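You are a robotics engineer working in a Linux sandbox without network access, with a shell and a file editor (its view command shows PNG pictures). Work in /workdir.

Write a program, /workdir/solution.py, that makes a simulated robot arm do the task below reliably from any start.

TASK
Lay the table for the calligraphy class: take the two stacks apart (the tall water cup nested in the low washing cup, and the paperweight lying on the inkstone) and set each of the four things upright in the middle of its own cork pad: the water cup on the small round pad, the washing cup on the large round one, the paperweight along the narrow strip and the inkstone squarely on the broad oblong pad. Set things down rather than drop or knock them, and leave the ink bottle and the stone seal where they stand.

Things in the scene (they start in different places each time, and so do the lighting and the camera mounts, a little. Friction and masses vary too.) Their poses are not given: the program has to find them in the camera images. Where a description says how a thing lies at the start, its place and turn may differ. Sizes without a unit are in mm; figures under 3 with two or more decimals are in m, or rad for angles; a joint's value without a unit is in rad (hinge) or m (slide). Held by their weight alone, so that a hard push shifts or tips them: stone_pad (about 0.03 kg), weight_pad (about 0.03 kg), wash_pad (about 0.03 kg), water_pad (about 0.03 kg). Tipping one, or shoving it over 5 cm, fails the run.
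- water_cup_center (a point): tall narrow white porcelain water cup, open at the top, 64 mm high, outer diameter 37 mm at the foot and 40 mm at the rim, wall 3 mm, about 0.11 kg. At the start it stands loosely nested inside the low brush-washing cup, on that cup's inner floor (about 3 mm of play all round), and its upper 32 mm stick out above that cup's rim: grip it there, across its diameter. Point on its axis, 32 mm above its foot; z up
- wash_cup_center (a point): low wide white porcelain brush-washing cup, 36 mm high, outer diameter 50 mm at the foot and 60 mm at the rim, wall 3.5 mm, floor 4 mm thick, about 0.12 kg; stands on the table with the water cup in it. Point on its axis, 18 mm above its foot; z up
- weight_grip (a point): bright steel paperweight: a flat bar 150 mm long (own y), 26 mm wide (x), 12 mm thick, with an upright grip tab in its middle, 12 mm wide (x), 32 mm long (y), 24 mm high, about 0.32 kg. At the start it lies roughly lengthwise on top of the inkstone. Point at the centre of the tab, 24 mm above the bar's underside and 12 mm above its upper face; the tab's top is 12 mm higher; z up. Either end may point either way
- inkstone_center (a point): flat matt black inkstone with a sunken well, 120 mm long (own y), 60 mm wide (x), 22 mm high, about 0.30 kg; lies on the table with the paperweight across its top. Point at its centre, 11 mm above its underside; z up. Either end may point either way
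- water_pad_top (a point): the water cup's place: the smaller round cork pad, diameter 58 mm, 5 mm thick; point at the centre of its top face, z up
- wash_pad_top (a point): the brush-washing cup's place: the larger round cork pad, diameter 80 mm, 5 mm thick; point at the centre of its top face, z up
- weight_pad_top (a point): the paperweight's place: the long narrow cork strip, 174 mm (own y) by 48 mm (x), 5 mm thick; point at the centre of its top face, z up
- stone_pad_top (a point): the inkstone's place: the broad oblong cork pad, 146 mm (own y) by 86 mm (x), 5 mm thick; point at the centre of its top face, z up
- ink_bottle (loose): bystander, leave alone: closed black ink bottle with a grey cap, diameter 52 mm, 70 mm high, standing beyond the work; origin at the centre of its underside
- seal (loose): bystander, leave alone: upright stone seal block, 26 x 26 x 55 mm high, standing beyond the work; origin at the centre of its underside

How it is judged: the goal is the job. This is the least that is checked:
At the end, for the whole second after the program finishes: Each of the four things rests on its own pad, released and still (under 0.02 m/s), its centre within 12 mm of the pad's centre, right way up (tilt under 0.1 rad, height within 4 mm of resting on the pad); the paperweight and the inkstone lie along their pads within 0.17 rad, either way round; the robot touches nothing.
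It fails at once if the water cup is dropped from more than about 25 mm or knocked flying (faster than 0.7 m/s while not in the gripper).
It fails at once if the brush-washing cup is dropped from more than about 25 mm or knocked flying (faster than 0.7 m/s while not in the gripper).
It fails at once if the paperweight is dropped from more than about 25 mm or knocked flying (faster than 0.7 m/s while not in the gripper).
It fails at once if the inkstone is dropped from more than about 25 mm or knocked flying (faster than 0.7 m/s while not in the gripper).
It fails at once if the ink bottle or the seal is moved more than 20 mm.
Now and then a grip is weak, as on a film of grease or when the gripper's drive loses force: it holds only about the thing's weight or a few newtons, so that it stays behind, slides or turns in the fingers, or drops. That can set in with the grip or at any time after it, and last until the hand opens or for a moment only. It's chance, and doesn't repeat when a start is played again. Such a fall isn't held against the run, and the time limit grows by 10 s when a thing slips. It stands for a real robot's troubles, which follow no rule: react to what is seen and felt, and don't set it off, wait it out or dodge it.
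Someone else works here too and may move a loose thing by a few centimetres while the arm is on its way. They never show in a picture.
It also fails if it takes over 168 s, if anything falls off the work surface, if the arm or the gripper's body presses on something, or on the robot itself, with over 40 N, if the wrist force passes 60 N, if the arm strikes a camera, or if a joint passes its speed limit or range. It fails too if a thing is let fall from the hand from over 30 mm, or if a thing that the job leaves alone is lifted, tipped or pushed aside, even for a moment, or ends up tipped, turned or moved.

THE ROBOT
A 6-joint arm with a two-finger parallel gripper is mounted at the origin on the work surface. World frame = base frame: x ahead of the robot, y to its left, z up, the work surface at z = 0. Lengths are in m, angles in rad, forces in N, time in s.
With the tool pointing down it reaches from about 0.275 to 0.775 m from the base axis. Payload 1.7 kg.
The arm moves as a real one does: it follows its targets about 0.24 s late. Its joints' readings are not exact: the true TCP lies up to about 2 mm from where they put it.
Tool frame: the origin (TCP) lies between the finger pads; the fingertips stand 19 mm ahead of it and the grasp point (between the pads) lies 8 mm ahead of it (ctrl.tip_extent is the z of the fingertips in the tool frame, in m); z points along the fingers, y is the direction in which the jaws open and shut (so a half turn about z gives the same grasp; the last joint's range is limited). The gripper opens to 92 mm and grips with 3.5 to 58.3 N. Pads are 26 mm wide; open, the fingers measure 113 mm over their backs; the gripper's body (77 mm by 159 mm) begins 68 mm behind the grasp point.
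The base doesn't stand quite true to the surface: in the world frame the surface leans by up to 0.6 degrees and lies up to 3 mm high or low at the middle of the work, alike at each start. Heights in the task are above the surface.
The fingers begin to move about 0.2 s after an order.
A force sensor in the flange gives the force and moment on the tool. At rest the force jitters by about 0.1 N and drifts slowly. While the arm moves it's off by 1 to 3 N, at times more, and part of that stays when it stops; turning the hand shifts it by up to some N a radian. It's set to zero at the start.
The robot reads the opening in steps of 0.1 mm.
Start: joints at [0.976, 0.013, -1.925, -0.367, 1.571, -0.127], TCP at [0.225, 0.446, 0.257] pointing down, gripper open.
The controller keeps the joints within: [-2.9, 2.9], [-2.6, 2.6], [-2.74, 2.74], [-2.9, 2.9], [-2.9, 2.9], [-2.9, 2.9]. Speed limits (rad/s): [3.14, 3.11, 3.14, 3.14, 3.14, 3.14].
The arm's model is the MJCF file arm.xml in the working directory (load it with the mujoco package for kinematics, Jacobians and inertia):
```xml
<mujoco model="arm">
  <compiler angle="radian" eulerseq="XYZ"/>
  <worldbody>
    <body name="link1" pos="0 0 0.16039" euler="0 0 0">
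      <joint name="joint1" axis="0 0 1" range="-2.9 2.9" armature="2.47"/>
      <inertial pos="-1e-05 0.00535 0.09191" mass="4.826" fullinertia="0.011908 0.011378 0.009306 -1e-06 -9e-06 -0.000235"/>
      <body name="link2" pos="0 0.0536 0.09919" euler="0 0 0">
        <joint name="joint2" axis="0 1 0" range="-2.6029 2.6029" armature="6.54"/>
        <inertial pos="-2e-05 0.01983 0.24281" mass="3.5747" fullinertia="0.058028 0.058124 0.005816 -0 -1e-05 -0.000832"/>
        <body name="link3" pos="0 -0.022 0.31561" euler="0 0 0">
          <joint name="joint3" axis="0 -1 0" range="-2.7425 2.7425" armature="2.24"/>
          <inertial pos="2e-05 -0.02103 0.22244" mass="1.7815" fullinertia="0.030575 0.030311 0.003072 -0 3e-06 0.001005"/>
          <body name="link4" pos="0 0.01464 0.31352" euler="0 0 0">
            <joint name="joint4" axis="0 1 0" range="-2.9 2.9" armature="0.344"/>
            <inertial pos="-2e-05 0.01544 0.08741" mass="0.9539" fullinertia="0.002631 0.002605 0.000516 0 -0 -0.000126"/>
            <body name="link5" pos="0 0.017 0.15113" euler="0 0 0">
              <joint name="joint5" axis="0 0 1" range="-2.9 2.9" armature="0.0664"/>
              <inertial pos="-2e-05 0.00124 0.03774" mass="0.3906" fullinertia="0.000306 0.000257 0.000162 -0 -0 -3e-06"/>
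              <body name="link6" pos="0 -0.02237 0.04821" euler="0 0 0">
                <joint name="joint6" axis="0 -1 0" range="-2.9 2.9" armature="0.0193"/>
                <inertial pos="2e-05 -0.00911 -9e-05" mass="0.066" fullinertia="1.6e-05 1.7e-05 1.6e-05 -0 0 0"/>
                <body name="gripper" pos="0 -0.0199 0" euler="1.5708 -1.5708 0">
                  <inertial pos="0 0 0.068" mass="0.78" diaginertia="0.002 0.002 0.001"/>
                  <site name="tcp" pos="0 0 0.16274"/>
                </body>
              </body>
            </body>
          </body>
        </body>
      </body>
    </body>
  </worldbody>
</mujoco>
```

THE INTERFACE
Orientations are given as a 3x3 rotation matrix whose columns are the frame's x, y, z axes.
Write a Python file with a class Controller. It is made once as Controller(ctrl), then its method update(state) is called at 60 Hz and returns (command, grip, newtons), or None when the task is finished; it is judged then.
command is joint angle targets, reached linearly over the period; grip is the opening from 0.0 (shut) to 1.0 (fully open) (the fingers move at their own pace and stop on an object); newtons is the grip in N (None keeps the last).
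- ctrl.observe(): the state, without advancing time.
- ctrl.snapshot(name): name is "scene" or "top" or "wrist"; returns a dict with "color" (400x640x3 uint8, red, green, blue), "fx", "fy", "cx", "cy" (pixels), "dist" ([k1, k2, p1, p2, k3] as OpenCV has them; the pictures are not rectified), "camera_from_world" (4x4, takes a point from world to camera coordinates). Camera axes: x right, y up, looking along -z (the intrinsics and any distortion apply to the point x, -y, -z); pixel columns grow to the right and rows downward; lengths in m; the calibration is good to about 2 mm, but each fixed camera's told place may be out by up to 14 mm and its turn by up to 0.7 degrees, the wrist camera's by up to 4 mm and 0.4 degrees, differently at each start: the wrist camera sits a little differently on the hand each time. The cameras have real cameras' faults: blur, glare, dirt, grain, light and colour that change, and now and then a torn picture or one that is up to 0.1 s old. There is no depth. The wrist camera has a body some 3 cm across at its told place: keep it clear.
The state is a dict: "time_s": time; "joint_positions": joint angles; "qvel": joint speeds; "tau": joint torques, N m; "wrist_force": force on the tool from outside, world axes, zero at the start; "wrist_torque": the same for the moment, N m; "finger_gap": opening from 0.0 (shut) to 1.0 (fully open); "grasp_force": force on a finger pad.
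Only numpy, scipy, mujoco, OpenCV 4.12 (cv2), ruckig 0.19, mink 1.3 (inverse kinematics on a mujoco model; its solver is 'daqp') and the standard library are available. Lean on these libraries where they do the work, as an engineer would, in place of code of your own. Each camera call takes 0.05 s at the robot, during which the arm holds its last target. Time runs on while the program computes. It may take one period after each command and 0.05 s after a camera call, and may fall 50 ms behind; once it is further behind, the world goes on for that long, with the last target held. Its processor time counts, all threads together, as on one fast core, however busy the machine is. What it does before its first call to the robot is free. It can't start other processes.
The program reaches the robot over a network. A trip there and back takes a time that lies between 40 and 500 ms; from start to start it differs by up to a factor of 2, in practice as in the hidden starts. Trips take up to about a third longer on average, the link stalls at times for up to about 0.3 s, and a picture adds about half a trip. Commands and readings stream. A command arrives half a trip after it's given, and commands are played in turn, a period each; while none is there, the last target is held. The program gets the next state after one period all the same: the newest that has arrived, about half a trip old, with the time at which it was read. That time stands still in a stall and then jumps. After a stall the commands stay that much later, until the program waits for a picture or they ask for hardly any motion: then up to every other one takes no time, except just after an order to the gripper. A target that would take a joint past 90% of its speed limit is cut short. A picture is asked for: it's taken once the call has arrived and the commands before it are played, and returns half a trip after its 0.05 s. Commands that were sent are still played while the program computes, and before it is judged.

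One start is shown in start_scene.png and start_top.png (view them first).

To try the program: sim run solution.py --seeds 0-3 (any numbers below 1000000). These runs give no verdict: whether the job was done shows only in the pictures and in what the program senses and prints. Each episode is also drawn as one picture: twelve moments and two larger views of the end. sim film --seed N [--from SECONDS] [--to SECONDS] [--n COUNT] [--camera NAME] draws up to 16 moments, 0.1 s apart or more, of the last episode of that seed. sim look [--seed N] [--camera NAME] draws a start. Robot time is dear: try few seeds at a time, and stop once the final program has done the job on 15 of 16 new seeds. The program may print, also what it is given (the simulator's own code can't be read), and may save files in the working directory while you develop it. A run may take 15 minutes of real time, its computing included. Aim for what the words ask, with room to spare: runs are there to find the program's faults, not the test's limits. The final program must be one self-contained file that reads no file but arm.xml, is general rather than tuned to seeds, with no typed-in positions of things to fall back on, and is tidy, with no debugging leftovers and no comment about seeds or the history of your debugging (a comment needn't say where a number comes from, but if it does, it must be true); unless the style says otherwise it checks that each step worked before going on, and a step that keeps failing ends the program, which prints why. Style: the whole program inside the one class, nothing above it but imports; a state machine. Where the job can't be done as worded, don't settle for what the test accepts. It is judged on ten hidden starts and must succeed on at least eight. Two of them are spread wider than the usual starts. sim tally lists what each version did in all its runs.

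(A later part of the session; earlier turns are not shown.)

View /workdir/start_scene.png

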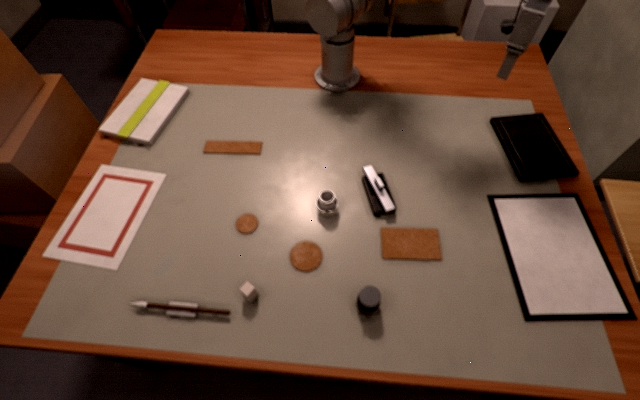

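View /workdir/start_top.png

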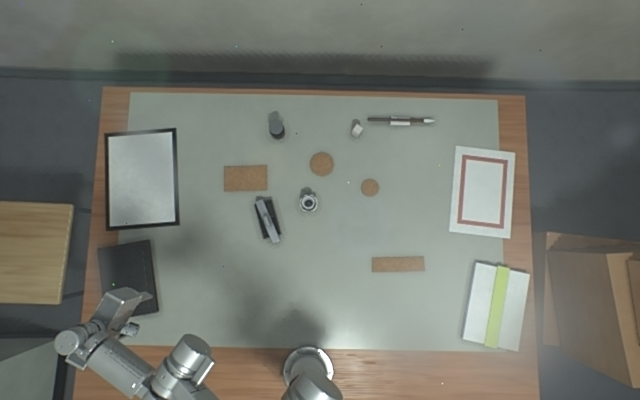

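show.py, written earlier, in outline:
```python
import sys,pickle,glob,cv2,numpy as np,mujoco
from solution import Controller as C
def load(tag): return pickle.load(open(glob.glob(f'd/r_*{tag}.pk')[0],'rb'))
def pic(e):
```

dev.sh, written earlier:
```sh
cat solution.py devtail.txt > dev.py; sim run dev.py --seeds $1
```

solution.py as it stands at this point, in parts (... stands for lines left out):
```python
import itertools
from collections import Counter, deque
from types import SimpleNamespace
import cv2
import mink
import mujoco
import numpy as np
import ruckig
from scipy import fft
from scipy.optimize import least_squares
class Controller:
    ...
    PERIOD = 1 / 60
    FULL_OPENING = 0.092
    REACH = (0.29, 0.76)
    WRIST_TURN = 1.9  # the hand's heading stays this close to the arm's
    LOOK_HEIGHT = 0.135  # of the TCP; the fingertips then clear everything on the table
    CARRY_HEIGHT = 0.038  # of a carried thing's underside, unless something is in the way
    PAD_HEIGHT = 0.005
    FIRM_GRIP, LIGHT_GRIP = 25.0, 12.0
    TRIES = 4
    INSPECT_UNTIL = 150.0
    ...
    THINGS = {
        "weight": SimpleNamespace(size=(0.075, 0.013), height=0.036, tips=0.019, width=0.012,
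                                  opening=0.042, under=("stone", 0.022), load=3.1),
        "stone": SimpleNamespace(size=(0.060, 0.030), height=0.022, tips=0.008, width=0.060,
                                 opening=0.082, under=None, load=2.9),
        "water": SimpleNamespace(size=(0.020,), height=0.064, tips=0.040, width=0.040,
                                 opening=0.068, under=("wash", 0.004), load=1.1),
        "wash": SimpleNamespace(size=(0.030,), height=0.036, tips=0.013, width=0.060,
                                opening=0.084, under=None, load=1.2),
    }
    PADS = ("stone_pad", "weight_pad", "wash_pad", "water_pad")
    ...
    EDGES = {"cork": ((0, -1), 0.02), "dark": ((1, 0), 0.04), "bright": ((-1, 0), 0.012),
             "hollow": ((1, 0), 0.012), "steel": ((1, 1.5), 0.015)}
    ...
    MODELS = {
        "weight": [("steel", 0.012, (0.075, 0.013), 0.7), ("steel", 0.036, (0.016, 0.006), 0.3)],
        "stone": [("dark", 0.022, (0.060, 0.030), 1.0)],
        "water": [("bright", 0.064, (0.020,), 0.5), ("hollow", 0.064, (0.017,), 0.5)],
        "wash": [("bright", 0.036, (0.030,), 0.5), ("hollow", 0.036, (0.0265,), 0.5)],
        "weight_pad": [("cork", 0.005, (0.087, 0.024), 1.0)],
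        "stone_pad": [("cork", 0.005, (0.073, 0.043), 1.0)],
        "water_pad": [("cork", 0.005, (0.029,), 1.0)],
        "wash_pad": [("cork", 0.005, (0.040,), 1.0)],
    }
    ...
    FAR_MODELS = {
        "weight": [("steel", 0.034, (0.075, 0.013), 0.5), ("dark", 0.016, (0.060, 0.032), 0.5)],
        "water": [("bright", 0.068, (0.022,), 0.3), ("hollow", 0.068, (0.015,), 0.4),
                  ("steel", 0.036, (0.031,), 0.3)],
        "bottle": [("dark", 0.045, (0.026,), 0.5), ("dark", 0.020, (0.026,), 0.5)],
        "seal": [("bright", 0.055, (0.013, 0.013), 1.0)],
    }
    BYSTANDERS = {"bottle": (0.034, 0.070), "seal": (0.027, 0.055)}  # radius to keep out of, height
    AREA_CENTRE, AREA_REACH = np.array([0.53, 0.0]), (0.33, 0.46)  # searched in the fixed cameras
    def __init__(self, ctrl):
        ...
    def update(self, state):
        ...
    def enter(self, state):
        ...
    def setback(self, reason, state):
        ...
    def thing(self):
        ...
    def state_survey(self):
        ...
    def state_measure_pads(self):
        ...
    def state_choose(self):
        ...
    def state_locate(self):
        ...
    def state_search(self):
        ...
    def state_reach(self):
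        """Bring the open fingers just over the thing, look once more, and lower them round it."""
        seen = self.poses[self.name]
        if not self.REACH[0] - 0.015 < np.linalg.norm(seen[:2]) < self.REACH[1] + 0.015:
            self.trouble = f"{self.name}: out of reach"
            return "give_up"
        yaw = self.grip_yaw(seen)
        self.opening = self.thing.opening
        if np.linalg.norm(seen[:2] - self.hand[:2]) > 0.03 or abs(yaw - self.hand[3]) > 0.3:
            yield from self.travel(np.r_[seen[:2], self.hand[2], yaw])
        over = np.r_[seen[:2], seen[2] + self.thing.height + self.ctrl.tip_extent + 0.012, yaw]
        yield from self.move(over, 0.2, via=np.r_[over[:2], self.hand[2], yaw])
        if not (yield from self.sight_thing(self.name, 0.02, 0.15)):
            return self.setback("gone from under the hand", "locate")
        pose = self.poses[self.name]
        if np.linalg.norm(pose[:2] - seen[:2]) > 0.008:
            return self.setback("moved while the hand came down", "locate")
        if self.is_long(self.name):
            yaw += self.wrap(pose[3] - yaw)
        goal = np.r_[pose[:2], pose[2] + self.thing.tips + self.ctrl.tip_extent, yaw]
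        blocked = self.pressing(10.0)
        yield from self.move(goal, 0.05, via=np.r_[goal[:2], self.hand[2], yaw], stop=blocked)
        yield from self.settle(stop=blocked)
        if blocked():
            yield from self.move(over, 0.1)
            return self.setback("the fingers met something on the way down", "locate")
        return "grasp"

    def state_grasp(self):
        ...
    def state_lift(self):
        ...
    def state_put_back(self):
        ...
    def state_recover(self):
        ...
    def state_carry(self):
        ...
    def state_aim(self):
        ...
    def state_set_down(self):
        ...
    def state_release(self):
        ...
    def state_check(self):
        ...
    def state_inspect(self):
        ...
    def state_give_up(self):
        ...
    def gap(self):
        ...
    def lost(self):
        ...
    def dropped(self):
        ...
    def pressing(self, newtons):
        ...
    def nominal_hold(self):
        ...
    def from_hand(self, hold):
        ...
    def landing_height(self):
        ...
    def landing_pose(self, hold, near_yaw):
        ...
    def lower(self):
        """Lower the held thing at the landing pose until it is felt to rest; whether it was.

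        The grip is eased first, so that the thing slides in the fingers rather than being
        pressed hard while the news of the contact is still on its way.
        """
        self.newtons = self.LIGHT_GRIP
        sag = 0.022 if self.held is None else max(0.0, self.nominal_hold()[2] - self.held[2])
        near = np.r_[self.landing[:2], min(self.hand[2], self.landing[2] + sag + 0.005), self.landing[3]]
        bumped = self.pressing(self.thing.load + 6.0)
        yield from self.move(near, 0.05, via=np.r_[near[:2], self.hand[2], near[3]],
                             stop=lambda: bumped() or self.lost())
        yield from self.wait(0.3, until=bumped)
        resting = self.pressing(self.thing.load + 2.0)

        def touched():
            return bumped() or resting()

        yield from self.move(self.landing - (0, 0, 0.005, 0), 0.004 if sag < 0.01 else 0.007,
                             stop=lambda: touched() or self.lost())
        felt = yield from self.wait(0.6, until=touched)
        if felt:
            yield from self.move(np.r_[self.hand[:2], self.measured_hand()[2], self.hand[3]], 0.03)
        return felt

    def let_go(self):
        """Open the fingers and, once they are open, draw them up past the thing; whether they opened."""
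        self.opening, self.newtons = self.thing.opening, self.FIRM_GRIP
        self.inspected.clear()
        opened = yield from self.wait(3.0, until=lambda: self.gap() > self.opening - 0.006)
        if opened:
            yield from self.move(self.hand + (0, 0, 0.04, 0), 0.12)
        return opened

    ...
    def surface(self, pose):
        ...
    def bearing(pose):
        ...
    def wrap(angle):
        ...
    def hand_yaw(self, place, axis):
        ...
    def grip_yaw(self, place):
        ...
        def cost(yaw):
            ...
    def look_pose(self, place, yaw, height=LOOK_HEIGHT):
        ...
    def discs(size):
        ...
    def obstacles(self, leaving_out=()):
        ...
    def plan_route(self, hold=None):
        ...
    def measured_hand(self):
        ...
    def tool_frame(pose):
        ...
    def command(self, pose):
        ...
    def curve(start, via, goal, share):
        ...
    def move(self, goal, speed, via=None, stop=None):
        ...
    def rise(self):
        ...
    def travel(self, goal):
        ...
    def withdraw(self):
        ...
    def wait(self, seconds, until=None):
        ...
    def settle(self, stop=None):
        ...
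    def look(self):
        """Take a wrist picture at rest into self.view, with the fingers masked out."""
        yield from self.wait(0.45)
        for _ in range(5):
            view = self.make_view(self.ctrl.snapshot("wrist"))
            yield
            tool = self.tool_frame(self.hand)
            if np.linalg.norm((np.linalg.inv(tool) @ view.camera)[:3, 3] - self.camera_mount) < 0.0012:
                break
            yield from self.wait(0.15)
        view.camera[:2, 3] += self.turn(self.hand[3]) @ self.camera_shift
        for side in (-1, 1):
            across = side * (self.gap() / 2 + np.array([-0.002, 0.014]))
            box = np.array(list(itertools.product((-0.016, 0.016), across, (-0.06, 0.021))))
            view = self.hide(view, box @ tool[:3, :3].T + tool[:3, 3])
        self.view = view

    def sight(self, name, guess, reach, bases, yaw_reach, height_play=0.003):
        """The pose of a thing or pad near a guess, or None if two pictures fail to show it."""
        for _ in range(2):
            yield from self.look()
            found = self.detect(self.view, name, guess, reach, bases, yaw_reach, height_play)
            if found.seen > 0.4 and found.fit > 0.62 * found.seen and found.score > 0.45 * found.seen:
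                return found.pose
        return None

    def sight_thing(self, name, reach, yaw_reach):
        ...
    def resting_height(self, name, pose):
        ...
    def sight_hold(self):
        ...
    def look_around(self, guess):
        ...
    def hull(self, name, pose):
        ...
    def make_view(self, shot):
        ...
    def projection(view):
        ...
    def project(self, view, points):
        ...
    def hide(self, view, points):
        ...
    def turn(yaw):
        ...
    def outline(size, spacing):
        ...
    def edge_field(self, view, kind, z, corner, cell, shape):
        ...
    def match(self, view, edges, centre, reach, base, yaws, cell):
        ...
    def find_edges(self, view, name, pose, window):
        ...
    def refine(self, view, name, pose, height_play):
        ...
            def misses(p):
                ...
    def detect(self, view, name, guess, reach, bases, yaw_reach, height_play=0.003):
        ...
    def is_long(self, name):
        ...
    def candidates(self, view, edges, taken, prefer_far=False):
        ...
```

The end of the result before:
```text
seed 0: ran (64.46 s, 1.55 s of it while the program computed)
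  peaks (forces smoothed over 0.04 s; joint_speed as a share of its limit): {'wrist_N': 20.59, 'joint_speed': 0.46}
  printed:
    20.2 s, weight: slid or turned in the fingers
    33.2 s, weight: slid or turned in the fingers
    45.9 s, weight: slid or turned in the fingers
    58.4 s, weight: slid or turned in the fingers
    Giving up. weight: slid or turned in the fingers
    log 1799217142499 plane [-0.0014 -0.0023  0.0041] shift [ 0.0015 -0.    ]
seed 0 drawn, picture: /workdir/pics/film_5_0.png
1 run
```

```bash
cd /workdir; python show.py 2499 0 36
```

View /workdir/m.png

```text
0.1 measure_pads None
      3.5 stone_pad [363.3 269.6  -1.1] 1.284 s0.93 f0.94/0.94 rel [   5.7   -6.9 -136.1]
      5.2 wash_pad [442.4  88.5  -0.9] 0.000 s0.99 f1.00/1.00 rel [  15.    -9.2 -135.9]
      8.2 wash_pad [442.9  85.7  -1.8] 0.000 s0.99 f1.00/1.00 rel [  13.1    8.7 -136.8]
      10.3 weight_pad [640.6 -37.6  -3.3] 1.714 s0.98 f1.00/1.00 rel [   8.8    2.3 -138.3]
      12.5 water_pad [ 513.2 -287.2   -4. ] 0.000 s0.99 f1.00/1.00 rel [  12.2   -5.6 -139. ]
12.5 choose None
12.5 locate weight
      13.9 weight [ 430.2 -345.7   14.9] 2.255 s0.80 f0.95/1.00 rel [  19.3    4.9 -116.2]
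13.9 reach weight
      15.6 weight [ 429.9 -345.6   15.8] 2.256 s0.74 f0.98/1.00 rel [ -0.2  -0.2 -69.4]
17.4 grasp weight
18.1 lift weight
      19.6 weight [ 429.3 -346.3   32.9] -0.880 s0.37 f0.33/0.33 rel [  0.2  -0.9 -40. ]
      20.2 weight [ 429.4 -346.4   33.2] -0.879 s0.37 f0.33/0.33 rel [  0.3  -0.9 -39.8]
20.2 put_back weight
24.1 recover weight
25.5 locate weight
      26.9 weight [ 431.3 -348.    16.3] 2.260 s0.82 f0.92/1.00 rel [  20.7   -0.4 -114.8]
26.9 reach weight
      28.9 weight [ 430.6 -347.3   15.5] 2.260 s0.76 f0.99/1.00 rel [ -1.   -0.1 -69.6]
30.7 grasp weight
31.4 lift weight
      32.6 weight [ 429.7 -347.6   31.5] -0.879 s0.38 f0.33/0.33 rel [ -0.3  -0.9 -41.4]
      33.2 weight [ 430.2 -348.2   32.5] -0.879 s0.38 f0.33/0.33 rel [  0.4  -0.9 -40.4]
33.2 put_back weight
```

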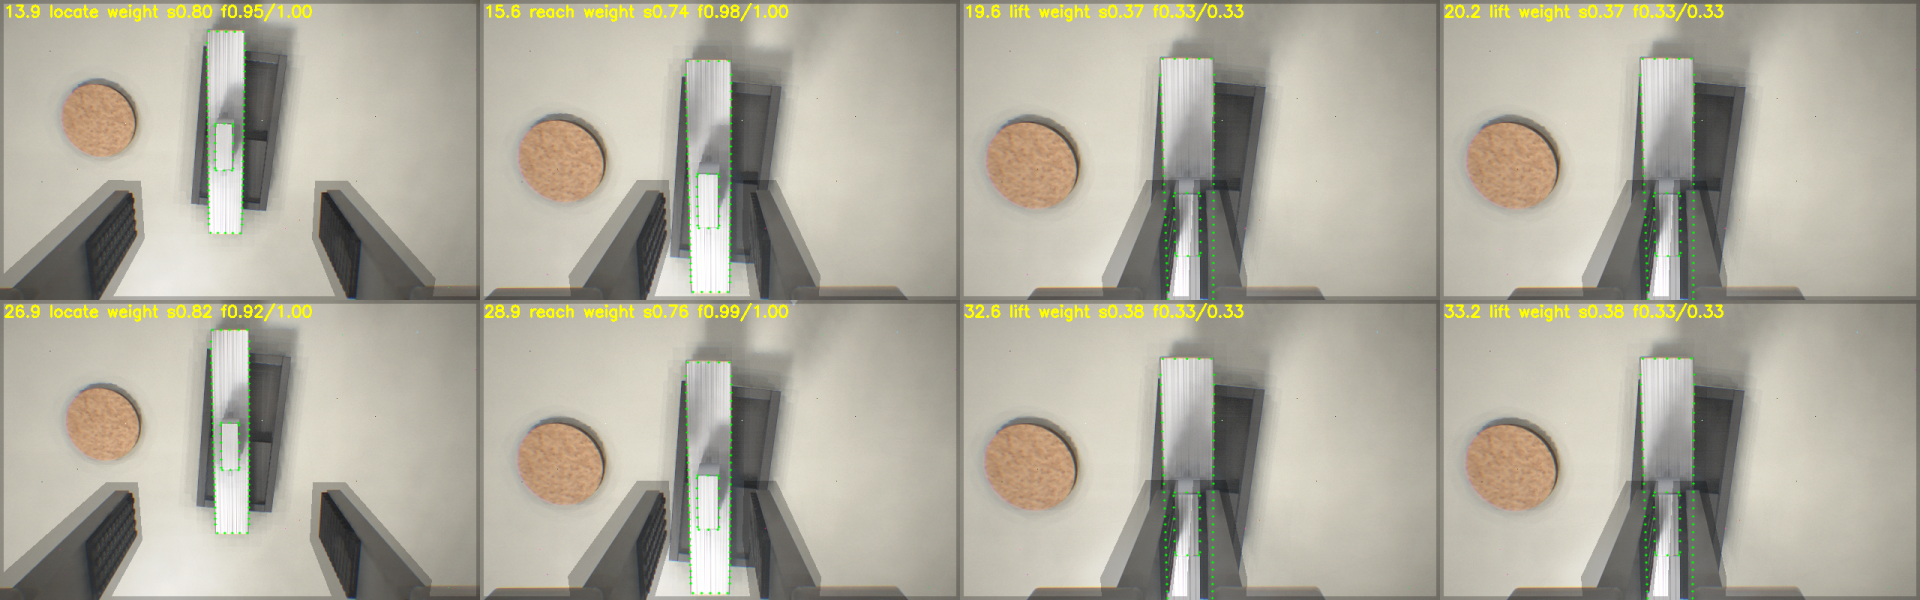

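```bash
cd /workdir; cat > tr.py <<'E'
from show import *
import mink
m=mujoco.MjModel.from_xml_path('arm.xml');d=mujoco.MjData(m)
def fk(q):
    d.qpos[:]=q;mujoco.mj_kinematics(m,d);return d.site_xpos[0].copy()
L,D,*_=load(sys.argv[1]);t0,t1=map(float,sys.argv[2:4]);k=int(sys.argv[4])
for l in L[::k]:
    s=l[0]
    if t0<=s['time_s']<=t1: print('%.2f %-9s cmdz %.1f'%(s['time_s'],l[2],l[1][2]*1000),fk(s['joint_positions'])*1000,'F',s['wrist_force'],'gap %.1f gf %.1f'%(s['finger_gap']*92,s['grasp_force']),'o %.0f'%(l[4]*1000))
E
python tr.py 2499 17 25.5 5
```

```text
17.07 reach     cmdz 56.1 [ 430.  -345.6   66.7] F [  5.2 -13.1   0.5] gap 41.9 gf 0.0 o 42
17.16 reach     cmdz 56.1 [ 430.  -345.5   63. ] F [  4.8 -12.4   0.5] gap 41.9 gf 0.0 o 42
17.23 reach     cmdz 56.1 [ 429.9 -345.4   60.1] F [  5.2 -13.3   0.1] gap 41.9 gf 0.0 o 42
17.32 reach     cmdz 56.1 [ 429.8 -345.3   57.7] F [  4.9 -12.9  -0.4] gap 41.9 gf 0.0 o 42
17.41 grasp     cmdz 56.1 [ 429.9 -345.4   56.9] F [  5.4 -13.3  -0.4] gap 41.9 gf 0.0 o 0
17.49 grasp     cmdz 56.1 [ 430.  -345.5   56.7] F [  5.  -13.6  -0.2] gap 41.9 gf 0.0 o 0
17.57 grasp     cmdz 56.1 [ 430.  -345.6   56.6] F [  4.9 -13.3  -0.8] gap 41.9 gf 0.0 o 0
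17.66 grasp     cmdz 56.1 [ 430.  -345.6   56.5] F [  4.7 -13.4  -0.5] gap 41.6 gf 0.0 o 0
17.73 grasp     cmdz 56.1 [ 430.  -345.6   56.4] F [  4.7 -13.3  -0.6] gap 29.3 gf 0.0 o 0
17.82 grasp     cmdz 56.1 [ 430.  -345.6   56.3] F [  4.5 -13.6   0.3] gap 11.8 gf 25.0 o 0
17.91 grasp     cmdz 56.1 [ 430.  -345.6   56.3] F [  4.1 -12.8   0.4] gap 11.8 gf 25.0 o 0
17.99 grasp     cmdz 56.1 [ 430.  -345.6   56.3] F [  4.2 -12.6   0.9] gap 11.8 gf 25.0 o 0
18.07 lift      cmdz 56.1 [ 430.  -345.6   56.3] F [  4.3 -12.6   1.3] gap 11.8 gf 25.0 o 0
18.16 lift      cmdz 56.7 [ 430.  -345.6   56.3] F [  4.1 -12.6   1.7] gap 11.8 gf 25.0 o 0
18.23 lift      cmdz 59.3 [ 430.  -345.6   56.3] F [  4.1 -12.7   1.9] gap 11.8 gf 25.0 o 0
18.32 lift      cmdz 63.9 [ 430.  -345.6   56.3] F [  4.1 -12.5   1.9] gap 11.8 gf 25.0 o 0
18.41 lift      cmdz 68.7 [ 430.  -345.6   56.3] F [  4.2 -12.5   1.9] gap 11.8 gf 25.0 o 0
18.48 lift      cmdz 72.0 [ 429.8 -345.3   56.3] F [  5.5 -13.8  -1.4] gap 11.8 gf 25.0 o 0
18.57 lift      cmdz 72.9 [ 428.9 -344.5   57.7] F [  4.8 -12.4  -3.2] gap 11.8 gf 25.0 o 0
18.65 lift      cmdz 72.9 [ 429.1 -344.6   62.3] F [  4.7 -12.1  -3.9] gap 11.8 gf 25.0 o 0
18.74 lift      cmdz 72.9 [ 429.4 -345.    67.5] F [  4.7 -13.   -2.6] gap 11.8 gf 25.0 o 0
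18.82 lift      cmdz 72.9 [ 429.5 -345.1   70.2] F [  5.  -12.1  -3.1] gap 11.8 gf 25.0 o 0
18.91 lift      cmdz 72.9 [ 429.4 -345.    71.1] F [  5.8 -13.2  -3.2] gap 11.8 gf 25.0 o 0
18.99 lift      cmdz 72.9 [ 429.3 -344.8   71.3] F [  5.5 -13.4  -3.4] gap 11.8 gf 25.0 o 0
19.07 lift      cmdz 72.9 [ 429.2 -344.8   71.5] F [  5.4 -13.3  -3.5] gap 11.8 gf 25.0 o 0
19.32 lift      cmdz 72.9 [ 429.8 -345.4   72.6] F [  5.2 -12.5  -3.5] gap 11.8 gf 25.0 o 0
19.40 lift      cmdz 72.9 [ 429.9 -345.4   72.7] F [  4.9 -13.   -3.6] gap 11.8 gf 25.0 o 0
19.64 lift      cmdz 72.9 [ 429.9 -345.5   72.8] F [  5.2 -12.2  -3.2] gap 11.8 gf 25.0 o 0
19.73 lift      cmdz 72.9 [ 430.  -345.5   72.9] F [  5.3 -12.5  -3.2] gap 11.8 gf 25.0 o 0
19.82 lift      cmdz 72.9 [ 430.  -345.5   72.9] F [  5.2 -12.6  -3.1] gap 11.8 gf 25.0 o 0
19.90 lift      cmdz 72.9 [ 430.  -345.5   72.9] F [  5.1 -12.4  -3.3] gap 11.8 gf 25.0 o 0
19.98 lift      cmdz 72.9 [ 430.  -345.5   72.9] F [  5.1 -12.6  -3.3] gap 11.8 gf 25.0 o 0
20.24 put_back  cmdz 72.9 [ 430.  -345.5   72.9] F [  5.3 -12.4  -3. ] gap 11.8 gf 25.0 o 0
20.32 put_back  cmdz 72.9 [ 430.  -345.5   72.9] F [  5.4 -12.3  -3.2] gap 11.9 gf 12.0 o 0
20.41 put_back  cmdz 72.9 [ 430.  -345.5   72.9] F [  5.1 -12.2  -3.1] gap 11.9 gf 12.0 o 0
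20.49 put_back  cmdz 72.9 [ 430.  -345.5   72.9] F [  5.2 -12.5  -3.3] gap 11.9 gf 12.0 o 0
20.57 put_back  cmdz 72.9 [ 430.  -345.5   72.9] F [  5.5 -12.5  -3.2] gap 11.9 gf 12.0 o 0
20.66 put_back  cmdz 72.9 [ 430.  -345.5   72.9] F [  5.3 -12.5  -3.3] gap 11.9 gf 12.0 o 0
20.74 put_back  cmdz 72.5 [ 430.  -345.5   72.9] F [  5.2 -12.5  -3.3] gap 11.9 gf 12.0 o 0
20.82 put_back  cmdz 72.0 [ 430.  -345.5   72.9] F [  5.3 -12.7  -3.2] gap 11.9 gf 12.0 o 0
20.91 put_back  cmdz 71.4 [ 430.  -345.5   72.9] F [  5.3 -12.4  -3.2] gap 11.9 gf 12.0 o 0
20.99 put_back  cmdz 70.8 [ 430.  -345.5   72.9] F [  5.3 -12.4  -3.2] gap 11.9 gf 12.0 o 0
21.07 put_back  cmdz 70.2 [ 430.  -345.5   72.9] F [  5.4 -12.4  -3.4] gap 11.9 gf 12.0 o 0
21.16 put_back  cmdz 69.6 [ 430.  -345.6   72.9] F [  5.3 -12.5  -3.4] gap 11.9 gf 12.0 o 0
21.24 put_back  cmdz 69.1 [ 430.3 -345.9   73.3] F [  5.4 -12.6  -2.5] gap 11.9 gf 12.0 o 0
21.32 put_back  cmdz 68.5 [ 430.4 -346.    72.6] F [  5.1 -12.4  -2.8] gap 11.9 gf 12.0 o 0
21.41 put_back  cmdz 67.9 [ 430.3 -345.9   71.3] F [  5.1 -11.9  -2.3] gap 11.9 gf 12.0 o 0
21.48 put_back  cmdz 67.3 [ 430.2 -345.8   70.3] F [  5.  -12.3  -2.9] gap 11.9 gf 12.0 o 0
21.57 put_back  cmdz 66.7 [ 430.2 -345.8   69.4] F [  5.3 -12.2  -3.2] gap 11.9 gf 12.0 o 0
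21.66 put_back  cmdz 66.2 [ 430.2 -345.8   68.8] F [  5.2 -12.2  -3.4] gap 11.9 gf 12.0 o 0
21.74 put_back  cmdz 65.6 [ 430.3 -345.8   68.2] F [  5.2 -12.4  -3.1] gap 11.9 gf 12.0 o 0
21.82 put_back  cmdz 65.0 [ 430.3 -345.9   67.6] F [  5.7 -12.3  -2.9] gap 11.9 gf 12.0 o 0
21.90 put_back  cmdz 64.4 [ 430.3 -345.9   67.1] F [  5.2 -12.4  -2.5] gap 11.9 gf 12.0 o 0
21.99 put_back  cmdz 63.8 [ 430.3 -345.9   66.5] F [  5.1 -12.5  -2.4] gap 11.9 gf 12.0 o 0
22.07 put_back  cmdz 63.3 [ 430.4 -345.9   65.9] F [  5.  -12.6  -2.4] gap 11.9 gf 12.0 o 0
22.15 put_back  cmdz 62.7 [ 430.4 -346.    65.4] F [  4.9 -12.4  -2.8] gap 11.9 gf 12.0 o 0
22.15 put_back  cmdz 62.1 [ 430.4 -346.    65.4] F [  4.9 -12.4  -2.8] gap 11.9 gf 12.0 o 0
22.15 put_back  cmdz 61.5 [ 430.4 -346.    65.4] F [  4.9 -12.4  -2.8] gap 11.9 gf 12.0 o 0
22.41 put_back  cmdz 60.9 [ 430.1 -345.6   63.4] F [  5.4 -12.3  -2.7] gap 11.9 gf 12.0 o 0
22.49 put_back  cmdz 60.4 [ 430.1 -345.6   63.1] F [  5.2 -12.3  -2.7] gap 11.9 gf 12.0 o 0
22.57 put_back  cmdz 59.8 [ 430.1 -345.6   63. ] F [  5.1 -12.3  -2.4] gap 11.9 gf 12.0 o 0
22.65 put_back  cmdz 59.2 [ 430.1 -345.6   62.7] F [  5.1 -12.7  -2.5] gap 11.9 gf 12.0 o 0
22.74 put_back  cmdz 58.6 [ 430.1 -345.6   62.1] F [  5.3 -12.7  -2.6] gap 11.9 gf 12.0 o 0
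22.82 put_back  cmdz 58.0 [ 430.  -345.5   61.5] F [  5.6 -12.   -2.9] gap 11.9 gf 12.0 o 0
22.91 put_back  cmdz 57.4 [ 429.9 -345.6   60.9] F [  5.1 -12.1  -2.3] gap 11.9 gf 12.0 o 0
22.99 put_back  cmdz 56.9 [ 429.8 -345.7   60.3] F [  5.  -12.6  -2.5] gap 11.9 gf 12.0 o 0
23.07 put_back  cmdz 56.3 [ 429.8 -345.7   59.8] F [  5.2 -13.3  -2.1] gap 11.9 gf 12.0 o 0
23.15 put_back  cmdz 55.7 [ 429.8 -345.7   59.2] F [  5.3 -12.8  -2.6] gap 11.9 gf 12.0 o 0
23.24 put_back  cmdz 55.1 [ 429.8 -345.7   58.6] F [  4.8 -12.9  -2.3] gap 11.9 gf 12.0 o 0
23.32 put_back  cmdz 54.5 [ 429.8 -345.7   58. ] F [  4.9 -12.5  -2.6] gap 11.9 gf 12.0 o 0
23.40 put_back  cmdz 54.0 [ 429.8 -345.7   57.5] F [  5.1 -12.7  -2.5] gap 11.9 gf 12.0 o 0
23.49 put_back  cmdz 53.4 [ 429.8 -345.7   56.9] F [  5.2 -12.1  -2.4] gap 11.9 gf 12.0 o 0
23.57 put_back  cmdz 52.8 [ 429.8 -345.7   56.3] F [  4.9 -11.9  -0.2] gap 11.9 gf 12.0 o 0
23.66 put_back  cmdz 52.2 [ 430.1 -346.    56.3] F [  3.8 -11.9   3.4] gap 11.9 gf 12.0 o 0
23.74 put_back  cmdz 51.9 [ 430.3 -346.2   56.2] F [  3.3 -11.    7.8] gap 11.9 gf 12.0 o 0
23.81 put_back  cmdz 52.1 [ 430.5 -346.4   56.2] F [  2.8 -10.4  10.4] gap 11.9 gf 12.0 o 0
23.91 put_back  cmdz 53.4 [ 430.8 -346.7   56.2] F [  2.3 -10.1  13.8] gap 11.9 gf 12.0 o 0
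23.99 put_back  cmdz 55.3 [ 431.  -346.9   56.1] F [ 1.5 -9.3 16.6] gap 11.9 gf 12.0 o 0
24.06 put_back  cmdz 56.2 [ 431.2 -347.1   56.1] F [ 1.5 -9.1 17.9] gap 11.9 gf 12.0 o 0
24.06 recover   cmdz 56.2 [ 431.2 -347.1   56.1] F [ 1.5 -9.1 17.9] gap 11.9 gf 12.0 o 42
24.06 recover   cmdz 56.2 [ 431.2 -347.1   56.1] F [ 1.5 -9.1 17.9] gap 11.9 gf 12.0 o 42
24.32 recover   cmdz 56.2 [ 431.5 -347.4   56.1] F [ 1.6 -8.9 19. ] gap 11.9 gf 12.0 o 42
24.41 recover   cmdz 56.2 [ 431.4 -347.4   56.1] F [  7.  -14.5  12.2] gap 11.8 gf 25.0 o 42
24.49 recover   cmdz 56.2 [ 431.3 -347.2   56.1] F [  7.3 -15.1   9.5] gap 11.8 gf 25.0 o 42
24.57 recover   cmdz 56.2 [ 431.1 -347.1   56.1] F [  7.2 -14.5   8. ] gap 11.8 gf 25.0 o 42
24.66 recover   cmdz 56.2 [ 430.2 -346.1   54.9] F [  4.6 -12.   -0.4] gap 20.9 gf 0.0 o 42
24.73 recover   cmdz 56.2 [ 429.7 -345.7   54.3] F [  4.2 -12.7   0. ] gap 36.2 gf 0.0 o 42
24.82 recover   cmdz 56.5 [ 429.7 -345.6   54.5] F [  4.6 -12.5  -0.4] gap 41.1 gf 0.0 o 42
24.90 recover   cmdz 58.6 [ 429.8 -345.7   55.1] F [  4.5 -12.7  -0.2] gap 41.8 gf 0.0 o 42
24.99 recover   cmdz 63.5 [ 429.9 -345.8   55.7] F [  4.7 -13.1  -0.3] gap 41.9 gf 0.0 o 42
25.07 recover   cmdz 70.9 [ 429.9 -345.8   56. ] F [  5.  -12.9  -0.4] gap 41.9 gf 0.0 o 42
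25.16 recover   cmdz 79.5 [ 429.9 -345.8   56.2] F [  5.  -13.   -0.4] gap 41.9 gf 0.0 o 42
25.24 recover   cmdz 87.3 [ 429.8 -345.7   56.4] F [  5.1 -13.3  -0.4] gap 41.9 gf 0.0 o 42
25.32 recover   cmdz 92.9 [ 429.6 -345.5   57.6] F [  4.6 -12.4  -0.5] gap 41.9 gf 0.0 o 42
25.40 recover   cmdz 95.6 [ 429.4 -345.3   60.5] F [  5.4 -12.9  -0.6] gap 41.9 gf 0.0 o 42
25.49 recover   cmdz 96.2 [ 429.3 -345.2   66.3] F [  5.8 -12.4  -0.2] gap 41.9 gf 0.0 o 42
```

```bash
cd /workdir; python - <<'E'
s=open('solution.py').read()
s=s.replace("np.array([-0.002, 0.014])","np.array([-0.0005, 0.014])").replace("found.seen > 0.4 and","found.seen > 0.3 and")
s=s.replace("self.measured_hand()[2], self.hand[3]], 0.03)","self.measured_hand()[2] + 0.001, self.hand[3]], 0.03)")
s=s.replace("self.opening, self.newtons = self.thing.opening, self.FIRM_GRIP\n        self.inspected","self.opening = self.thing.opening\n        self.inspected")
open('solution.py','w').write(s)
E
cp devtail.txt devtail0.txt; cat >> devtail.txt <<'E'
    def state_measure_pads(s):
        r=yield from super().state_measure_pads()
        if r=='choose':
            p=min((s.poses[n] for n in s.PADS),key=lambda p:np.linalg.norm(p[:2]-s.hand[:2]));z=p[2]+.005+.019
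            s.opening=0.01
            yield from s.move(np.r_[p[:2],z+.008,s.hand[3]],.15);yield from s.wait(.8)
            t=s.pressing(3.)
            yield from s.move(np.r_[p[:2],z-.008,s.hand[3]],.004,stop=t);yield from s.wait(.6,until=t)
            print('touch - vision mm',(s.measured_hand()[2]-z)*1000,'at',p[:3],t())
            yield from s.rise()
        return r
E
sh dev.sh 0-2
```

```text
seed 0: ran (156.4 s, 1.51 s of it while the program computed)
  peaks (forces smoothed over 0.04 s; joint_speed as a share of its limit): {'wrist_N': 17.16, 'joint_speed': 0.46}
  printed:
    touch - vision mm -0.8079059821167849 at [ 0.5145 -0.2879 -0.0039] True
    36.8 s, weight: 2.2 mm and 0.004 rad off its pad's middle
    46.1 s, water: slid or turned in the fingers
    57.1 s, water: gone from under the hand
    64.2 s, water: slid or turned in the fingers
    90.0 s, water: 9.5 mm and 0.000 rad off its pad's middle
    90.0 s, water: badly placed
    103.5 s, water: 1.6 mm and 0.000 rad off its pad's middle
    111.0 s, stone: slid or turned in the fingers
    123.9 s, stone: slid or turned in the fingers
    137.6 s, stone: slid or turned in the fingers
    151.3 s, stone: slid or turned in the fingers
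    Giving up. stone: slid or turned in the fingers
    log 1799217335360 plane [-0.0015 -0.0023  0.0043] shift [ 0.0015 -0.    ]
seed 1: ran (109.47 s, 0.93 s of it while the program computed)
  peaks (forces smoothed over 0.04 s; joint_speed as a share of its limit): {'wrist_N': 11.82, 'joint_speed': 0.57}
  printed:
    touch - vision mm -2.5951329119257607 at [ 0.6718 -0.1847 -0.0021] True
    36.1 s, water: 0.7 mm and 0.000 rad off its pad's middle
    53.8 s, wash: 7.9 mm and 0.000 rad off its pad's middle
    53.8 s, wash: badly placed
    59.6 s, wash: slid or turned in the fingers
    72.8 s, wash: slid or turned in the fingers
    86.9 s, wash: slid or turned in the fingers
    101.0 s, wash: slid or turned in the fingers
    Giving up. wash: slid or turned in the fingers
    log 1799217310725 plane [ 0.0015 -0.0051  0.0009] shift [ 0.0009 -0.0034]
seed 2: ran (127.47 s, 1.42 s of it while the program computed)
  peaks (forces smoothed over 0.04 s; joint_speed as a share of its limit): {'wrist_N': 14.7, 'joint_speed': 0.47}; upsets: ['water_pad was moved 19 mm at 12.1 s']
  printed:
    touch - vision mm -0.83399032131529 at [ 0.4776 -0.3767 -0.0042] True
    36.7 s, weight: 1.9 mm and 0.003 rad off its pad's middle
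    44.5 s, water: slid or turned in the fingers
    71.0 s, water: 1.6 mm and 0.000 rad off its pad's middle
    78.5 s, stone: slid or turned in the fingers
    91.0 s, stone: slid or turned in the fingers
    104.0 s, stone: slid or turned in the fingers
    118.3 s, stone: slid or turned in the fingers
    Giving up. stone: slid or turned in the fingers
    log 1799217311338 plane [-0.0039  0.0002  0.0011] shift [0.0018 0.0006]
seed 0 drawn, picture: /workdir/pics/film_8_0.png
seed 1 drawn, picture: /workdir/pics/film_8_1.png
seed 2 drawn, picture: /workdir/pics/film_8_2.png
3 run
```

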